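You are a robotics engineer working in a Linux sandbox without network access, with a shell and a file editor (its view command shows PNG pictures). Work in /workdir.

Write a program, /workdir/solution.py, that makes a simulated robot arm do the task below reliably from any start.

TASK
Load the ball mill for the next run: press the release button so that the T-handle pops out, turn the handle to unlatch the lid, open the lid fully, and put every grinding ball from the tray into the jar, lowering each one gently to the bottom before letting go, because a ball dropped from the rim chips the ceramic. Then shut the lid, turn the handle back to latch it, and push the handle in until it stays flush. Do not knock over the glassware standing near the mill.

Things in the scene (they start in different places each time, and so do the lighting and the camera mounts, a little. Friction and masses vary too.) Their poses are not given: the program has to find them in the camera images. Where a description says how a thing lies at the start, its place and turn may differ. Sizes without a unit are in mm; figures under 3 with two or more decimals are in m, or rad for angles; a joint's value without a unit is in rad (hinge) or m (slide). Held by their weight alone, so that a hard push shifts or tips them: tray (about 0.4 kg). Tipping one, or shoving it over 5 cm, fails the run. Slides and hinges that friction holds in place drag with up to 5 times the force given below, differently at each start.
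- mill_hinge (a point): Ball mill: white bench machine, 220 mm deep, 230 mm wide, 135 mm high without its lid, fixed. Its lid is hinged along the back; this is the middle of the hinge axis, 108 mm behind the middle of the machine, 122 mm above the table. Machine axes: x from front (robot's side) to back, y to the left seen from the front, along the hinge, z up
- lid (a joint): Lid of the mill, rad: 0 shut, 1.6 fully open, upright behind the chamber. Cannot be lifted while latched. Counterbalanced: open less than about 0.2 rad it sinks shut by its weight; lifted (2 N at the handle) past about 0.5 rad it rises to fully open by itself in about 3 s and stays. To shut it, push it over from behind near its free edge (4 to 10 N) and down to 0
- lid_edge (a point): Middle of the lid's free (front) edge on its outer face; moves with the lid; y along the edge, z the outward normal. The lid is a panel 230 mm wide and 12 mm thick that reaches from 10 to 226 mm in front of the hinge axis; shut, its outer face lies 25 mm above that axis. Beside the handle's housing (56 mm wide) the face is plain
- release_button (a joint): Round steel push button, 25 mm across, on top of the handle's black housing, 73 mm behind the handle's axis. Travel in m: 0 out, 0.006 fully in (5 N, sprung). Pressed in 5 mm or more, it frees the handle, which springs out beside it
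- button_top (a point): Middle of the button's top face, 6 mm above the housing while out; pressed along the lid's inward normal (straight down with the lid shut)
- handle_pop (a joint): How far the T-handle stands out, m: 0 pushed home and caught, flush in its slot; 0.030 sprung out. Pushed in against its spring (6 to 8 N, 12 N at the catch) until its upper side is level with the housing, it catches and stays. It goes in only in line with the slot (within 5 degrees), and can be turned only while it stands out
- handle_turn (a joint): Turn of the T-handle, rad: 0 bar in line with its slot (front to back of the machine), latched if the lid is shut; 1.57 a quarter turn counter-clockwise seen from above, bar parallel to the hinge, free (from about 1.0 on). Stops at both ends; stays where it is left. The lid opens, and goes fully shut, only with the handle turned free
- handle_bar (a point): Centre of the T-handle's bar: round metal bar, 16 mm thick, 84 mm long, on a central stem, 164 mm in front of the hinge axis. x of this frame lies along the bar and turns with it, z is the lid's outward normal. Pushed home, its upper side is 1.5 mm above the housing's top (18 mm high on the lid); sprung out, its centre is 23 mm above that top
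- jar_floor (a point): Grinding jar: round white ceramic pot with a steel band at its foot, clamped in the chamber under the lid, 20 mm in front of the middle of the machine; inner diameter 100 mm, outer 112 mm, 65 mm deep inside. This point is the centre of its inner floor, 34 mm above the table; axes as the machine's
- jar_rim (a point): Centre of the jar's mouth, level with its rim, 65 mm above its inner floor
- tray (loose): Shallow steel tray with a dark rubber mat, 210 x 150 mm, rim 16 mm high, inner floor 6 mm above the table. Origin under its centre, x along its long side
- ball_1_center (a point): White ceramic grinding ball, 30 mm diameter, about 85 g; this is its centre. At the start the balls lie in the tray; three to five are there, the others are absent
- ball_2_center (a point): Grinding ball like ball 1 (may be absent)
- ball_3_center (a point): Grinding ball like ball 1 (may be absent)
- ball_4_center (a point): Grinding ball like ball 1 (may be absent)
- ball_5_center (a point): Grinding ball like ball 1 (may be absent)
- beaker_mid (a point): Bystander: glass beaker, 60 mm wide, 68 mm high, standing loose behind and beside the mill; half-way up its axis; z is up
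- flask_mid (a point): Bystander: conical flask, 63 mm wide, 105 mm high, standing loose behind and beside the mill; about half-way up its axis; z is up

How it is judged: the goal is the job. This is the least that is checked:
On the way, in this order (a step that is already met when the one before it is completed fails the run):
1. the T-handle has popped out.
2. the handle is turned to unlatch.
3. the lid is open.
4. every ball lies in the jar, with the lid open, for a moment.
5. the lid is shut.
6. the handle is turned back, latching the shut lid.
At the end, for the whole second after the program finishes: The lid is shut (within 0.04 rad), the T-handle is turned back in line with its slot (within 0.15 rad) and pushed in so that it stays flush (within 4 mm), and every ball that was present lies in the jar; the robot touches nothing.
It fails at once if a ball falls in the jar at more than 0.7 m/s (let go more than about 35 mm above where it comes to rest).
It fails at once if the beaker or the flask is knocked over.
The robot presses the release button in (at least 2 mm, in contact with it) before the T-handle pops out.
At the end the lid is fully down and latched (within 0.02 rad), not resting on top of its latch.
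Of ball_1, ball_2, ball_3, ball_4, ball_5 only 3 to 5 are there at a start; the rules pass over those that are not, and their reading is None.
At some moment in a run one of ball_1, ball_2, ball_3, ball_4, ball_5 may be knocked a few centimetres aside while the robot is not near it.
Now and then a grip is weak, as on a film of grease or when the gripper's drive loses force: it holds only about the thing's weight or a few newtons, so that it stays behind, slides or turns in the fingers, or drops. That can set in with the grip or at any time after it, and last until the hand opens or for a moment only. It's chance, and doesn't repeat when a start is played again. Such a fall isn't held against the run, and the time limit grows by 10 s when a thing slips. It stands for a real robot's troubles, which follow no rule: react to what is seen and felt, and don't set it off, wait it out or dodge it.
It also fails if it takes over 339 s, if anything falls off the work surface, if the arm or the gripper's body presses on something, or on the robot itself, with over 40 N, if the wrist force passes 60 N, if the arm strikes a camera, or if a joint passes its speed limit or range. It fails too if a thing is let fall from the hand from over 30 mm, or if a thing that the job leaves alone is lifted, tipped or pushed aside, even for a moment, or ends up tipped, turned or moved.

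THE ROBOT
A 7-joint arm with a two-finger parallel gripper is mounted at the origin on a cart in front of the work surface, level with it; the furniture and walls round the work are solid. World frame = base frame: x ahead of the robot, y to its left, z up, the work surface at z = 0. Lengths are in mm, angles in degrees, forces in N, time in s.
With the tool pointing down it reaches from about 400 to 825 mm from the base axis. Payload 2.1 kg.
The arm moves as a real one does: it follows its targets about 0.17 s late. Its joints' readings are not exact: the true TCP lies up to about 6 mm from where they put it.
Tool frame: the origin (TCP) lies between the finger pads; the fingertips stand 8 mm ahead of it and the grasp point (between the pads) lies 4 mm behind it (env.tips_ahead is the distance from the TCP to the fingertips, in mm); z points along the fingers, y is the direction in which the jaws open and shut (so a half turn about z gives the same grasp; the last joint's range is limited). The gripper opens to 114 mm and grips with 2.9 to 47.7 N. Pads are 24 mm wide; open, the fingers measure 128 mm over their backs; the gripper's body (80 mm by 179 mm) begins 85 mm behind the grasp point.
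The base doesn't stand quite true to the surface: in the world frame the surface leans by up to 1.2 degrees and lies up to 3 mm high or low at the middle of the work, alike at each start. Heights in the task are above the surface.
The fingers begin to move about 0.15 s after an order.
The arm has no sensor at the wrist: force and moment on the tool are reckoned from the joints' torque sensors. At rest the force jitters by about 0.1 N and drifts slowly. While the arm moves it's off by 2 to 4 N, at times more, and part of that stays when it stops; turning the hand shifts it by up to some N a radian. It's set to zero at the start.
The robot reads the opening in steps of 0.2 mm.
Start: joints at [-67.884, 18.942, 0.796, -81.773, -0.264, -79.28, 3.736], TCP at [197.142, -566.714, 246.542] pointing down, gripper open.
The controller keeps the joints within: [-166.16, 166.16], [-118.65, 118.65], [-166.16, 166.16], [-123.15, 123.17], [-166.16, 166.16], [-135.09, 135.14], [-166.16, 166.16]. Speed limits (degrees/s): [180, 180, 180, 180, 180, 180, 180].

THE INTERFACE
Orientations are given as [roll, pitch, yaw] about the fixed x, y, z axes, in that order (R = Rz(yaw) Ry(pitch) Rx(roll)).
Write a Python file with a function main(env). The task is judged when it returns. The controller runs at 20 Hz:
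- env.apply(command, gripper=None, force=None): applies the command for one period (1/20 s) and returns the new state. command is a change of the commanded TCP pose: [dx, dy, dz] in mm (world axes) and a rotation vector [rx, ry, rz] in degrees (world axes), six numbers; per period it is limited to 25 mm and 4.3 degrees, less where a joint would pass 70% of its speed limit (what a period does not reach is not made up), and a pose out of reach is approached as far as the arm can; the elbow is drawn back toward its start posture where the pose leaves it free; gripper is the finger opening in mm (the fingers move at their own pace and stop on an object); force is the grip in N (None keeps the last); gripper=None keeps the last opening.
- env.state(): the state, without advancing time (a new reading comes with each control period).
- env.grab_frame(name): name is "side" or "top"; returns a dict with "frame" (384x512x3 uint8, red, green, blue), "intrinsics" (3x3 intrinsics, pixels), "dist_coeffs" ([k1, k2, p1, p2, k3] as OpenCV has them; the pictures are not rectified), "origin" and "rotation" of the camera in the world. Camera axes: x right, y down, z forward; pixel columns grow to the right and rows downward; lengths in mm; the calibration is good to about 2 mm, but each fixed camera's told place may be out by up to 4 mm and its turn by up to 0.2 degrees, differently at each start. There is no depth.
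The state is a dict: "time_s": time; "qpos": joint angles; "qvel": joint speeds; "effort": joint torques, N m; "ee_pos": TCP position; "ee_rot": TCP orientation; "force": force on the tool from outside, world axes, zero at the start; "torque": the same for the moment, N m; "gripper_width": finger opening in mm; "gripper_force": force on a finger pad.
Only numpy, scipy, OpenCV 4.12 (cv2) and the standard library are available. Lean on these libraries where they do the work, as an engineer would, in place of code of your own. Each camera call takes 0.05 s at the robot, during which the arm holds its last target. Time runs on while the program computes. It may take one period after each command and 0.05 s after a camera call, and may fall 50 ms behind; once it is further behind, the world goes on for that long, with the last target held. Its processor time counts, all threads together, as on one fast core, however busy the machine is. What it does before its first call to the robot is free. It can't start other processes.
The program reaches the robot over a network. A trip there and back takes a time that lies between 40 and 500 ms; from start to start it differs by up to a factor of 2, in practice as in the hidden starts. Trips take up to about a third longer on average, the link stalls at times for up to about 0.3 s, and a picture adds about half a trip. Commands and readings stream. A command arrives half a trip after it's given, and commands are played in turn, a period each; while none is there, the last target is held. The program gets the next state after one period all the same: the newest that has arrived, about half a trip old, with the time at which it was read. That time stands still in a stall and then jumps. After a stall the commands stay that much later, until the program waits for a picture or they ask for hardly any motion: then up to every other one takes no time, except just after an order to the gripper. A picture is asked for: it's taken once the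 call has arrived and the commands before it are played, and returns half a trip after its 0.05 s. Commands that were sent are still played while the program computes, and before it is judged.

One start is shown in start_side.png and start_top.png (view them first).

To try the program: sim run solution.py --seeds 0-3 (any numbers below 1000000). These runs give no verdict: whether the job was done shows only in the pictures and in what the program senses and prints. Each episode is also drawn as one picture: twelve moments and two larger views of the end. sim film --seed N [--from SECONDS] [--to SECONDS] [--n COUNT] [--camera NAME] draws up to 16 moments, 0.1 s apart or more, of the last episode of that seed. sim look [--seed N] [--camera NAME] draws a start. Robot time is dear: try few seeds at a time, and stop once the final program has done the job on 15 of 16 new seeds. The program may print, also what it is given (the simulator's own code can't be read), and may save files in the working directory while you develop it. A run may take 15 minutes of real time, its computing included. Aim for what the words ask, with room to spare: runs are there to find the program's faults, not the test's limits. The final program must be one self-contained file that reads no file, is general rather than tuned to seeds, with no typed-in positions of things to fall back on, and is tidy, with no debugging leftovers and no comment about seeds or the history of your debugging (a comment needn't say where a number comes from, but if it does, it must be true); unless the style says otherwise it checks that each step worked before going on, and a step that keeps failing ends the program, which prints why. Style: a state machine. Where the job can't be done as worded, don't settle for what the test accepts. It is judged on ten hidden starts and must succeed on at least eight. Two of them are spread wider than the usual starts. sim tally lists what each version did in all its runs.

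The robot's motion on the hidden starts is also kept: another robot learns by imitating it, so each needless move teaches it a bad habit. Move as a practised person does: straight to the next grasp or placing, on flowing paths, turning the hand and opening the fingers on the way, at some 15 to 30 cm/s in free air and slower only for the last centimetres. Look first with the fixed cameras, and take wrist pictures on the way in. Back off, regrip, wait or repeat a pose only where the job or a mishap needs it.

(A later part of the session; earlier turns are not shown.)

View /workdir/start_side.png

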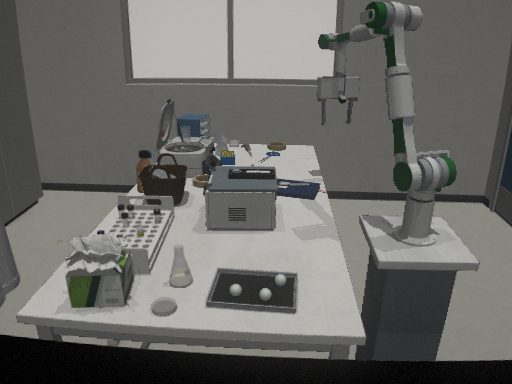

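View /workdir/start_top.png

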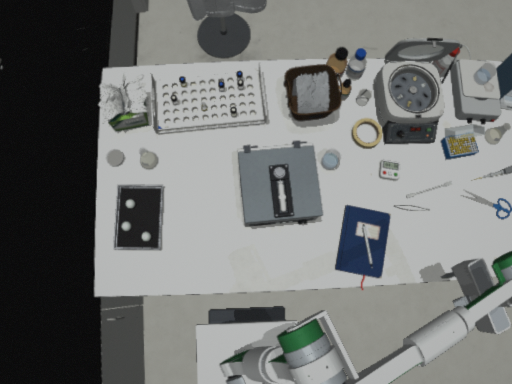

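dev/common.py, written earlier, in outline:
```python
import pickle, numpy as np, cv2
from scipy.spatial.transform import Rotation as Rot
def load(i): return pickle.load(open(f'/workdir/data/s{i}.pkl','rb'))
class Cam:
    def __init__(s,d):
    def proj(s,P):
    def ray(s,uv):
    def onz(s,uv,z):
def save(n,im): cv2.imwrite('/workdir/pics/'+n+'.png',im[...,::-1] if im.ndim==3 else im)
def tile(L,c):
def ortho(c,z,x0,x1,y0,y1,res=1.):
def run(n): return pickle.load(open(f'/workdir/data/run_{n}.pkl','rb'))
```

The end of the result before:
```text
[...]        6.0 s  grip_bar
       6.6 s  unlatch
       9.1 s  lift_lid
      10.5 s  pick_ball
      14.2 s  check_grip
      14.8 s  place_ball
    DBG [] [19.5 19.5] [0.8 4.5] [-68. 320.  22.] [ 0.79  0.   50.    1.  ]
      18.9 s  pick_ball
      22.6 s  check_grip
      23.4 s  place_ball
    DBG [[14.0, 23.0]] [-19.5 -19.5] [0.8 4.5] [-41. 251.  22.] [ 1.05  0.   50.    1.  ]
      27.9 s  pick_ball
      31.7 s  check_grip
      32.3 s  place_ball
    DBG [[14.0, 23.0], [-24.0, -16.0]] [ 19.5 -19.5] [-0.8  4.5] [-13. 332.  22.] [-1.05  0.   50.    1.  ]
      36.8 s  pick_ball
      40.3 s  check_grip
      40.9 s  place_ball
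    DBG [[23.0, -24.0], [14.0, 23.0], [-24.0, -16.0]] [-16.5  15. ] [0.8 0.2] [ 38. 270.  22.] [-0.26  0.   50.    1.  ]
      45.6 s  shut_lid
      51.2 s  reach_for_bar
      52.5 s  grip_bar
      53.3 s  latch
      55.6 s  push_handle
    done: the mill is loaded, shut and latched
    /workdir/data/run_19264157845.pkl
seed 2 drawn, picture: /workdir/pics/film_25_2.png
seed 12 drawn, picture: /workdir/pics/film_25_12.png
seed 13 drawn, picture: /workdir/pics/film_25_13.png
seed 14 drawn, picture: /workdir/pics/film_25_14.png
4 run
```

```bash
cd /workdir/dev; python3 -c "
from common import *
def d(n,t0,t1,k=3):
  L,P=run(n);print(n)
  for l in L[::k]:
    if t0<l['time_s']<t1: print(round(l['time_s'],2),l['ee_pos']-l['cp'],round(l['ee_rot'][2],1),'q7v',round(l['qvel'][6]),'eff',round(l['effort'][6],2),'Tz',round(l['torque'][2],2),round(l['gripper_width'],1),round(l['gripper_force'],1))
d(18721286155,6,11);d(18721286155,42,45);d(19187271089,60.4,62,1);d(19264157845,6,11.5);d(19264157845,53,56.5)
"
```

```text
18721286155
6.12 [-0.   0.3  5.3] -6.3 q7v -1 eff 0.57 Tz 0.62 44.1 0.0
6.27 [-0.1  0.   1.6] -6.4 q7v -1 eff 0.58 Tz 0.65 43.9 0.0
6.41 [-0.1 -0.   0.5] -6.4 q7v -1 eff 0.58 Tz 0.65 29.4 0.0
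6.56 [-0.5 -2.7  0. ] -6.5 q7v -14 eff 0.54 Tz 0.59 15.7 25.0
6.7 [-0.5 -2.5 -0. ] -6.5 q7v -1 eff 0.52 Tz 0.56 15.7 25.0
6.87 [-0.2 -5.1 -0.1] -6.5 q7v -1 eff 0.54 Tz 0.58 15.7 25.0
7.01 [  0.7 -10.   -0.1] -6.1 q7v -14 eff 0.49 Tz 0.54 15.7 25.0
7.17 [  2.8 -12.8  -0.2] -1.4 q7v -47 eff 0.66 Tz 0.73 15.7 25.0
7.32 [  5.5 -13.   -0.4] 7.8 q7v -64 eff 0.83 Tz 0.91 15.7 25.0
7.47 [  8.  -11.9  -0.5] 18.6 q7v -69 eff 0.77 Tz 0.83 15.7 25.0
7.61 [ 10.3 -10.5  -0.5] 29.2 q7v -70 eff 1.08 Tz 1.13 15.7 25.0
7.77 [12.  -8.1 -0.5] 41.0 q7v -71 eff 1.01 Tz 1.07 15.7 25.0
7.92 [12.5 -5.7 -0.4] 52.2 q7v -72 eff 1.3 Tz 1.38 15.7 25.0
8.07 [ 9.3 -3.1 -0.4] 63.5 q7v -72 eff 1.24 Tz 1.31 15.7 25.0
8.22 [ 4.8 -1.3 -0.3] 74.0 q7v -60 eff 1.41 Tz 1.48 15.7 25.0
8.37 [ 1.8 -0.6 -0.2] 80.5 q7v -25 eff 1.49 Tz 1.55 15.7 25.0
8.52 [-0.5 -0.3 -3. ] 82.7 q7v -7 eff 1.37 Tz 1.43 15.7 25.0
8.67 [ -6.7   0.5 -14.7] 83.3 q7v -2 eff 1.32 Tz 1.37 15.7 25.0
8.82 [-15.    1.5 -28.8] 83.6 q7v -2 eff 1.3 Tz 1.36 15.7 25.0
8.94 [-23.    2.4 -38. ] 83.6 q7v -2 eff 1.24 Tz 1.34 15.7 25.1
9.11 [-28.4   2.9 -38.5] 83.6 q7v -2 eff 1.2 Tz 1.38 15.7 25.0
9.27 [-32.4   3.3 -35.9] 83.7 q7v -2 eff 1.19 Tz 1.5 15.7 25.0
9.41 [-36.8   3.8 -33.9] 83.6 q7v -1 eff 1.4 Tz 1.73 15.7 25.0
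9.57 [-38.5   4.  -29. ] 83.6 q7v -2 eff 1.37 Tz 1.87 15.7 25.0
9.71 [-32.8   3.3 -21. ] 83.6 q7v -1 eff 1.33 Tz 1.88 15.7 25.0
9.86 [-20.2   1.8 -10.3] 83.7 q7v 0 eff 1.45 Tz 2.06 15.7 25.0
10.0 [-11.5  -0.3 -10.6] 83.7 q7v -1 eff 1.62 Tz 2.18 15.7 25.0
10.17 [-10.6  -5.2 -38.9] 83.7 q7v -5 eff 1.52 Tz 2.13 15.9 9.7
10.32 [ -7.4 -15.7 -73.5] 84.0 q7v 1 eff 1.95 Tz 2.45 26.7 0.0
10.46 [  7.8 -40.9 -71. ] 84.3 q7v 0 eff 1.48 Tz 1.9 27.9 2.3
10.62 [ 26.2 -73.7 -23.9] 83.3 q7v 16 eff 1.62 Tz 2.03 27.9 0.0
10.76 [ 40.4 -92.4  15.2] 81.3 q7v 34 eff 1.59 Tz 1.89 27.9 0.0
10.92 [ 45.1 -90.6  33.8] 77.9 q7v 46 eff 1.68 Tz 1.9 43.7 0.0
18721286155
42.13 [-0.3  1.8  0.4] 83.8 q7v 0 eff 1.38 Tz 1.43 27.1 0.0
42.29 [-0.   1.4  0.3] 83.4 q7v -1 eff 1.37 Tz 1.41 15.5 39.9
42.44 [-0.   1.3  0.3] 83.5 q7v -1 eff 1.3 Tz 1.35 15.5 39.9
42.59 [-0.   1.3  0.2] 83.5 q7v 0 eff 1.37 Tz 1.34 15.5 39.9
42.74 [-0.   1.2  0.1] 81.9 q7v 31 eff 1.5 Tz 1.44 15.5 39.9
42.88 [ 0.1  1.2 -0.4] 75.0 q7v 60 eff 1.71 Tz 1.64 15.5 39.9
43.03 [ 0.3  1.1 -0.6] 64.8 q7v 71 eff 1.64 Tz 1.59 15.5 39.9
43.19 [ 0.5  1.  -0.6] 53.1 q7v 73 eff 1.45 Tz 1.38 15.5 39.9
43.34 [ 0.7  0.8 -0.6] 41.9 q7v 73 eff 1.49 Tz 1.43 15.5 39.9
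43.49 [ 0.8  0.6 -0.6] 30.6 q7v 73 eff 1.51 Tz 1.44 15.5 39.9
43.62 [ 0.9  0.5 -0.6] 20.6 q7v 73 eff 1.29 Tz 1.24 15.5 39.9
43.78 [ 1.   0.2 -0.6] 8.8 q7v 72 eff 1.15 Tz 1.1 15.5 39.9
43.93 [ 1.   0.  -0.6] -0.8 q7v 48 eff 0.88 Tz 0.82 15.5 40.0
44.09 [ 1.  -0.1 -0.6] -5.6 q7v 17 eff 0.86 Tz 0.81 15.5 39.9
44.23 [ 1.  -0.1 -0.6] -6.9 q7v 4 eff 0.9 Tz 0.83 15.5 39.9
44.38 [ 1.  -0.1 -0.7] -7.2 q7v 2 eff 0.96 Tz 0.89 15.5 40.0
44.52 [-0.  -0.9 -1.4] -8.0 q7v -15 eff 0.58 Tz 0.6 18.6 0.0
44.69 [-0.9 -3.  -6.4] -7.9 q7v 0 eff 0.53 Tz 0.51 23.9 0.0
44.84 [  0.8  -1.6 -17.8] -7.7 q7v 0 eff 0.71 Tz 0.66 24.1 0.0
44.98 [ -0.5   0.5 -24.1] -7.4 q7v -1 eff 0.63 Tz 0.7 24.1 0.0
19187271089
60.43 [ 0.1 -0.2  0.2] 98.1 q7v 0 eff 0.26 Tz 0.32 19.4 0.0
60.48 [-0.5 -0.2  0.2] 97.6 q7v 7 eff 0.08 Tz 0.06 15.7 39.7
60.53 [-0.4 -0.2  0.1] 97.7 q7v -1 eff 0.02 Tz 0.08 15.7 39.7
60.57 [-0.4 -0.2  0.1] 97.7 q7v -1 eff 0.01 Tz 0.06 15.7 39.7
60.63 [-0.5 -0.2  0.1] 97.8 q7v -1 eff -0.07 Tz 0.01 15.7 39.8
60.67 [-0.5 -0.2  0.1] 97.8 q7v -1 eff -0.07 Tz -0.02 15.7 39.8
60.73 [-0.4 -0.2  0.1] 97.8 q7v -1 eff -0.1 Tz -0.04 15.7 39.8
60.78 [-0.5 -0.2  0. ] 97.9 q7v -1 eff -0.11 Tz -0.05 15.7 39.8
60.83 [-0.5 -0.2  0. ] 97.9 q7v -1 eff -0.12 Tz -0.05 15.7 39.8
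60.88 [-0.5 -0.2 -0. ] 97.9 q7v -1 eff -0.14 Tz -0.06 15.7 39.8
60.92 [-0.5 -0.2 -0. ] 97.9 q7v 0 eff -0.14 Tz -0.07 15.7 39.8
60.96 [-0.5 -0.2 -0. ] 97.9 q7v 0 eff 0.04 Tz -0.05 15.7 39.8
61.02 [-0.5 -0.2 -0. ] 97.7 q7v 6 eff 0.16 Tz 0.1 15.7 39.7
61.08 [-0.5 -0.2 -0.1] 97.3 q7v 1 eff 0.33 Tz 0.28 15.7 39.7
61.13 [-0.5 -0.2 -0. ] 96.5 q7v 17 eff 0.69 Tz 0.63 15.5 39.8
61.18 [-0.5 -0.2 -0. ] 95.0 q7v 36 eff 0.76 Tz 0.68 15.5 40.0
61.23 [-0.5 -0.2 -0. ] 93.4 q7v 40 eff 0.79 Tz 0.69 15.5 40.0
61.27 [-0.5 -0.2 -0. ] 91.3 q7v 43 eff 0.69 Tz 0.62 15.5 40.0
61.33 [-0.5 -0.2 -0. ] 89.0 q7v 45 eff 0.74 Tz 0.66 15.5 40.0
61.38 [-0.5 -0.2 -0. ] 86.2 q7v 47 eff 0.67 Tz 0.6 15.5 40.0
61.42 [-0.5 -0.2 -0. ] 84.6 q7v 47 eff 0.71 Tz 0.62 15.5 40.0
61.48 [-0.6 -0.2 -0. ] 81.7 q7v 48 eff 0.65 Tz 0.57 15.5 40.0
61.53 [-0.6 -0.2 -0. ] 78.8 q7v 48 eff 0.58 Tz 0.5 15.5 40.0
61.58 [-0.6 -0.2 -0. ] 76.3 q7v 48 eff 0.51 Tz 0.44 15.5 40.0
61.63 [-0.6 -0.1 -0.4] 72.9 q7v 1 eff 0.09 Tz 0.05 16.7 3.0
61.68 [-0.6 -0.2 -0.5] 70.7 q7v 44 eff 0.22 Tz 0.18 17.3 3.1
61.72 [-0.6 -0.2 -0.7] 69.1 q7v 48 eff 0.25 Tz 0.18 18.0 3.2
61.78 [-0.5  0.  -0.9] 65.8 q7v 48 eff 0.11 Tz 0.05 19.4 3.4
61.83 [-0.5  0.1 -1. ] 63.8 q7v 48 eff 0.04 Tz -0.02 20.2 3.6
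61.88 [-0.5  0.2 -1.2] 60.9 q7v 48 eff 0.1 Tz 0.04 21.6 3.9
61.92 [-0.5  0.3 -1.3] 58.8 q7v 48 eff 0.13 Tz 0.07 22.4 4.1
61.98 [-0.4  0.3 -1.4] 55.9 q7v 48 eff 0.03 Tz -0.02 23.9 4.5
19264157845
6.04 [ 0.6  0.7 14.1] 10.6 q7v -1 eff -0.17 Tz -0.12 44.1 0.0
6.19 [-0.1  0.3  5.5] 10.6 q7v 0 eff -0.23 Tz -0.17 44.1 0.0
6.34 [-0.1  0.1  1.7] 10.6 q7v -1 eff -0.11 Tz -0.06 44.1 0.0
6.5 [ 0.6 -2.5  0.7] 10.3 q7v -6 eff -0.11 Tz -0.06 28.4 0.7
6.63 [ 1.2 -7.7  0.3] 9.8 q7v -1 eff -0.23 Tz -0.18 15.7 25.0
6.8 [ 0.5 -3.9  0.3] 10.0 q7v -1 eff -0.27 Tz -0.22 15.7 25.0
6.94 [ 0.9 -4.1  0.3] 10.0 q7v -1 eff -0.26 Tz -0.21 15.7 25.0
7.09 [ 2.3 -7.4  0.3] 10.5 q7v -10 eff -0.42 Tz -0.38 15.7 25.0
7.24 [ 3.8 -8.9  0.2] 14.2 q7v -36 eff -0.65 Tz -0.57 15.7 25.1
7.4 [ 5.1 -8.5 -0.1] 21.0 q7v -44 eff -0.61 Tz -0.52 15.7 25.1
7.55 [ 6.2 -7.7 -0.1] 28.3 q7v -47 eff -0.58 Tz -0.49 15.7 25.1
7.7 [ 7.1 -6.7 -0.1] 35.7 q7v -47 eff -0.65 Tz -0.57 15.7 25.1
7.83 [ 8.1 -5.9 -0.1] 42.4 q7v -46 eff -0.64 Tz -0.57 15.7 25.1
7.99 [ 8.8 -4.6 -0.2] 50.0 q7v -47 eff -0.69 Tz -0.62 15.7 25.2
8.12 [ 9.7 -3.5 -0.1] 56.5 q7v -48 eff -0.71 Tz -0.62 15.9 25.2
8.3 [ 9.5 -1.7 -0.1] 65.2 q7v -49 eff -0.73 Tz -0.67 15.9 25.2
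8.45 [ 9.5 -0.4 -0.2] 72.7 q7v -49 eff -0.74 Tz -0.65 15.9 25.2
8.58 [ 8.9  0.7 -0.1] 79.4 q7v -50 eff -0.7 Tz -0.62 15.9 25.2
8.74 [ 5.5  1.3 -0.1] 87.3 q7v -50 eff -0.69 Tz -0.6 15.9 25.2
8.89 [ 2.1  1.3 -0.1] 94.2 q7v -39 eff -0.67 Tz -0.59 15.9 25.2
9.05 [ 0.1  1.1 -0.2] 98.3 q7v -17 eff -0.55 Tz -0.48 15.9 25.2
9.2 [-2.6  0.7 -5.8] 99.8 q7v -5 eff -0.61 Tz -0.54 15.9 25.2
9.35 [ -9.2  -0.5 -19.3] 100.2 q7v -2 eff -0.62 Tz -0.55 15.9 25.2
9.5 [-17.6  -2.  -32.5] 100.4 q7v 0 eff -0.62 Tz -0.54 15.9 25.2
9.64 [-24.7  -3.4 -38.6] 100.6 q7v 2 eff -0.51 Tz -0.6 15.9 25.2
9.79 [-30.   -4.5 -38.9] 100.7 q7v 2 eff -0.4 Tz -0.47 15.9 25.1
9.95 [-33.9  -5.3 -36.1] 100.8 q7v 2 eff -0.36 Tz -0.42 15.9 25.0
10.08 [-38.7  -6.2 -34.4] 100.8 q7v 2 eff -0.22 Tz -0.28 15.9 25.0
10.22 [-39.9  -6.6 -29.8] 100.9 q7v 4 eff -0.31 Tz -0.34 15.9 25.0
10.4 [-28.9  -4.7 -17.8] 100.9 q7v 2 eff -0.24 Tz -0.3 15.9 25.0
10.54 [-17.   -2.7  -8.1] 100.8 q7v 3 eff -0.32 Tz -0.4 15.7 28.5
10.7 [ -9.5  -3.8 -17.3] 100.8 q7v 2 eff -0.35 Tz -0.42 15.7 28.6
10.83 [ -9.3 -10.4 -51.9] 101.0 q7v -3 eff -0.2 Tz -0.15 17.3 2.7
10.99 [ -5.7 -26.3 -79.2] 101.4 q7v -2 eff -0.02 Tz -0.09 27.3 0.0
11.15 [  3.8 -56.9 -59.5] 101.2 q7v 6 eff -0.05 Tz -0.08 27.9 0.7
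11.27 [ 10.7 -91.7 -18.3] 100.1 q7v 18 eff -0.04 Tz -0.09 27.9 0.0
11.43 [  17.2 -108.8   21.3] 96.2 q7v 47 eff 0.03 Tz -0.0 29.6 0.0
19264157845
53.1 [-0.5  0.3  0.3] 100.6 q7v 0 eff -0.06 Tz -0.13 23.9 0.0
53.26 [-0.5  0.3  0.2] 100.1 q7v -1 eff -0.29 Tz -0.23 15.7 39.6
53.42 [-0.5  0.2  0.1] 100.2 q7v 0 eff -0.4 Tz -0.34 15.7 39.7
53.57 [-0.5  0.2  0.1] 100.3 q7v 0 eff -0.45 Tz -0.39 15.7 39.7
53.69 [-0.5  0.2  0. ] 99.9 q7v 9 eff -0.1 Tz -0.14 15.7 39.6
53.87 [-0.5  0.2  0.1] 96.1 q7v 40 eff 0.52 Tz 0.44 15.5 40.0
54.01 [-0.5  0.2 -0.2] 89.8 q7v 46 eff 0.45 Tz 0.37 15.5 40.0
54.17 [-0.5  0.2 -0.5] 82.1 q7v 49 eff 0.38 Tz 0.29 15.5 40.0
54.29 [-0.4  0.2 -0.5] 75.8 q7v 49 eff 0.51 Tz 0.4 15.5 40.0
54.47 [-0.4  0.2 -0.5] 67.1 q7v 49 eff 0.45 Tz 0.37 15.5 40.0
54.61 [-0.3  0.2 -0.5] 60.0 q7v 49 eff 0.49 Tz 0.41 15.5 40.0
54.74 [-0.3  0.1 -0.5] 53.3 q7v 49 eff 0.52 Tz 0.45 15.5 40.0
54.9 [-0.3  0.1 -0.5] 45.4 q7v 49 eff 0.37 Tz 0.28 15.5 40.0
55.06 [-0.2  0.1 -0.5] 37.5 q7v 49 eff 0.43 Tz 0.35 15.5 40.0
55.22 [-0.2  0.  -0.5] 29.6 q7v 49 eff 0.57 Tz 0.49 15.5 40.0
55.37 [-0.2 -0.  -0.5] 22.1 q7v 48 eff 0.52 Tz 0.45 15.5 40.0
55.52 [-0.2 -0.1 -0.5] 15.5 q7v 35 eff 0.42 Tz 0.34 15.5 40.0
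55.65 [-0.2 -0.1 -0.5] 12.2 q7v 19 eff 0.4 Tz 0.31 15.5 40.0
55.82 [-0.2 -0.1 -0.5] 10.3 q7v 6 eff 0.41 Tz 0.33 15.5 40.0
55.97 [-0.2 -0.1 -0.7] 9.8 q7v 2 eff 0.44 Tz 0.36 15.5 40.0
56.09 [ 0.3  0.1 -1.1] 8.6 q7v 30 eff -0.05 Tz -0.09 17.1 0.0
56.26 [ 1.7 -0.2 -3.7] 8.9 q7v -1 eff -0.05 Tz -0.0 23.7 0.0
56.41 [  1.5  -0.1 -13.7] 9.1 q7v -1 eff -0.13 Tz -0.09 24.1 0.0
```

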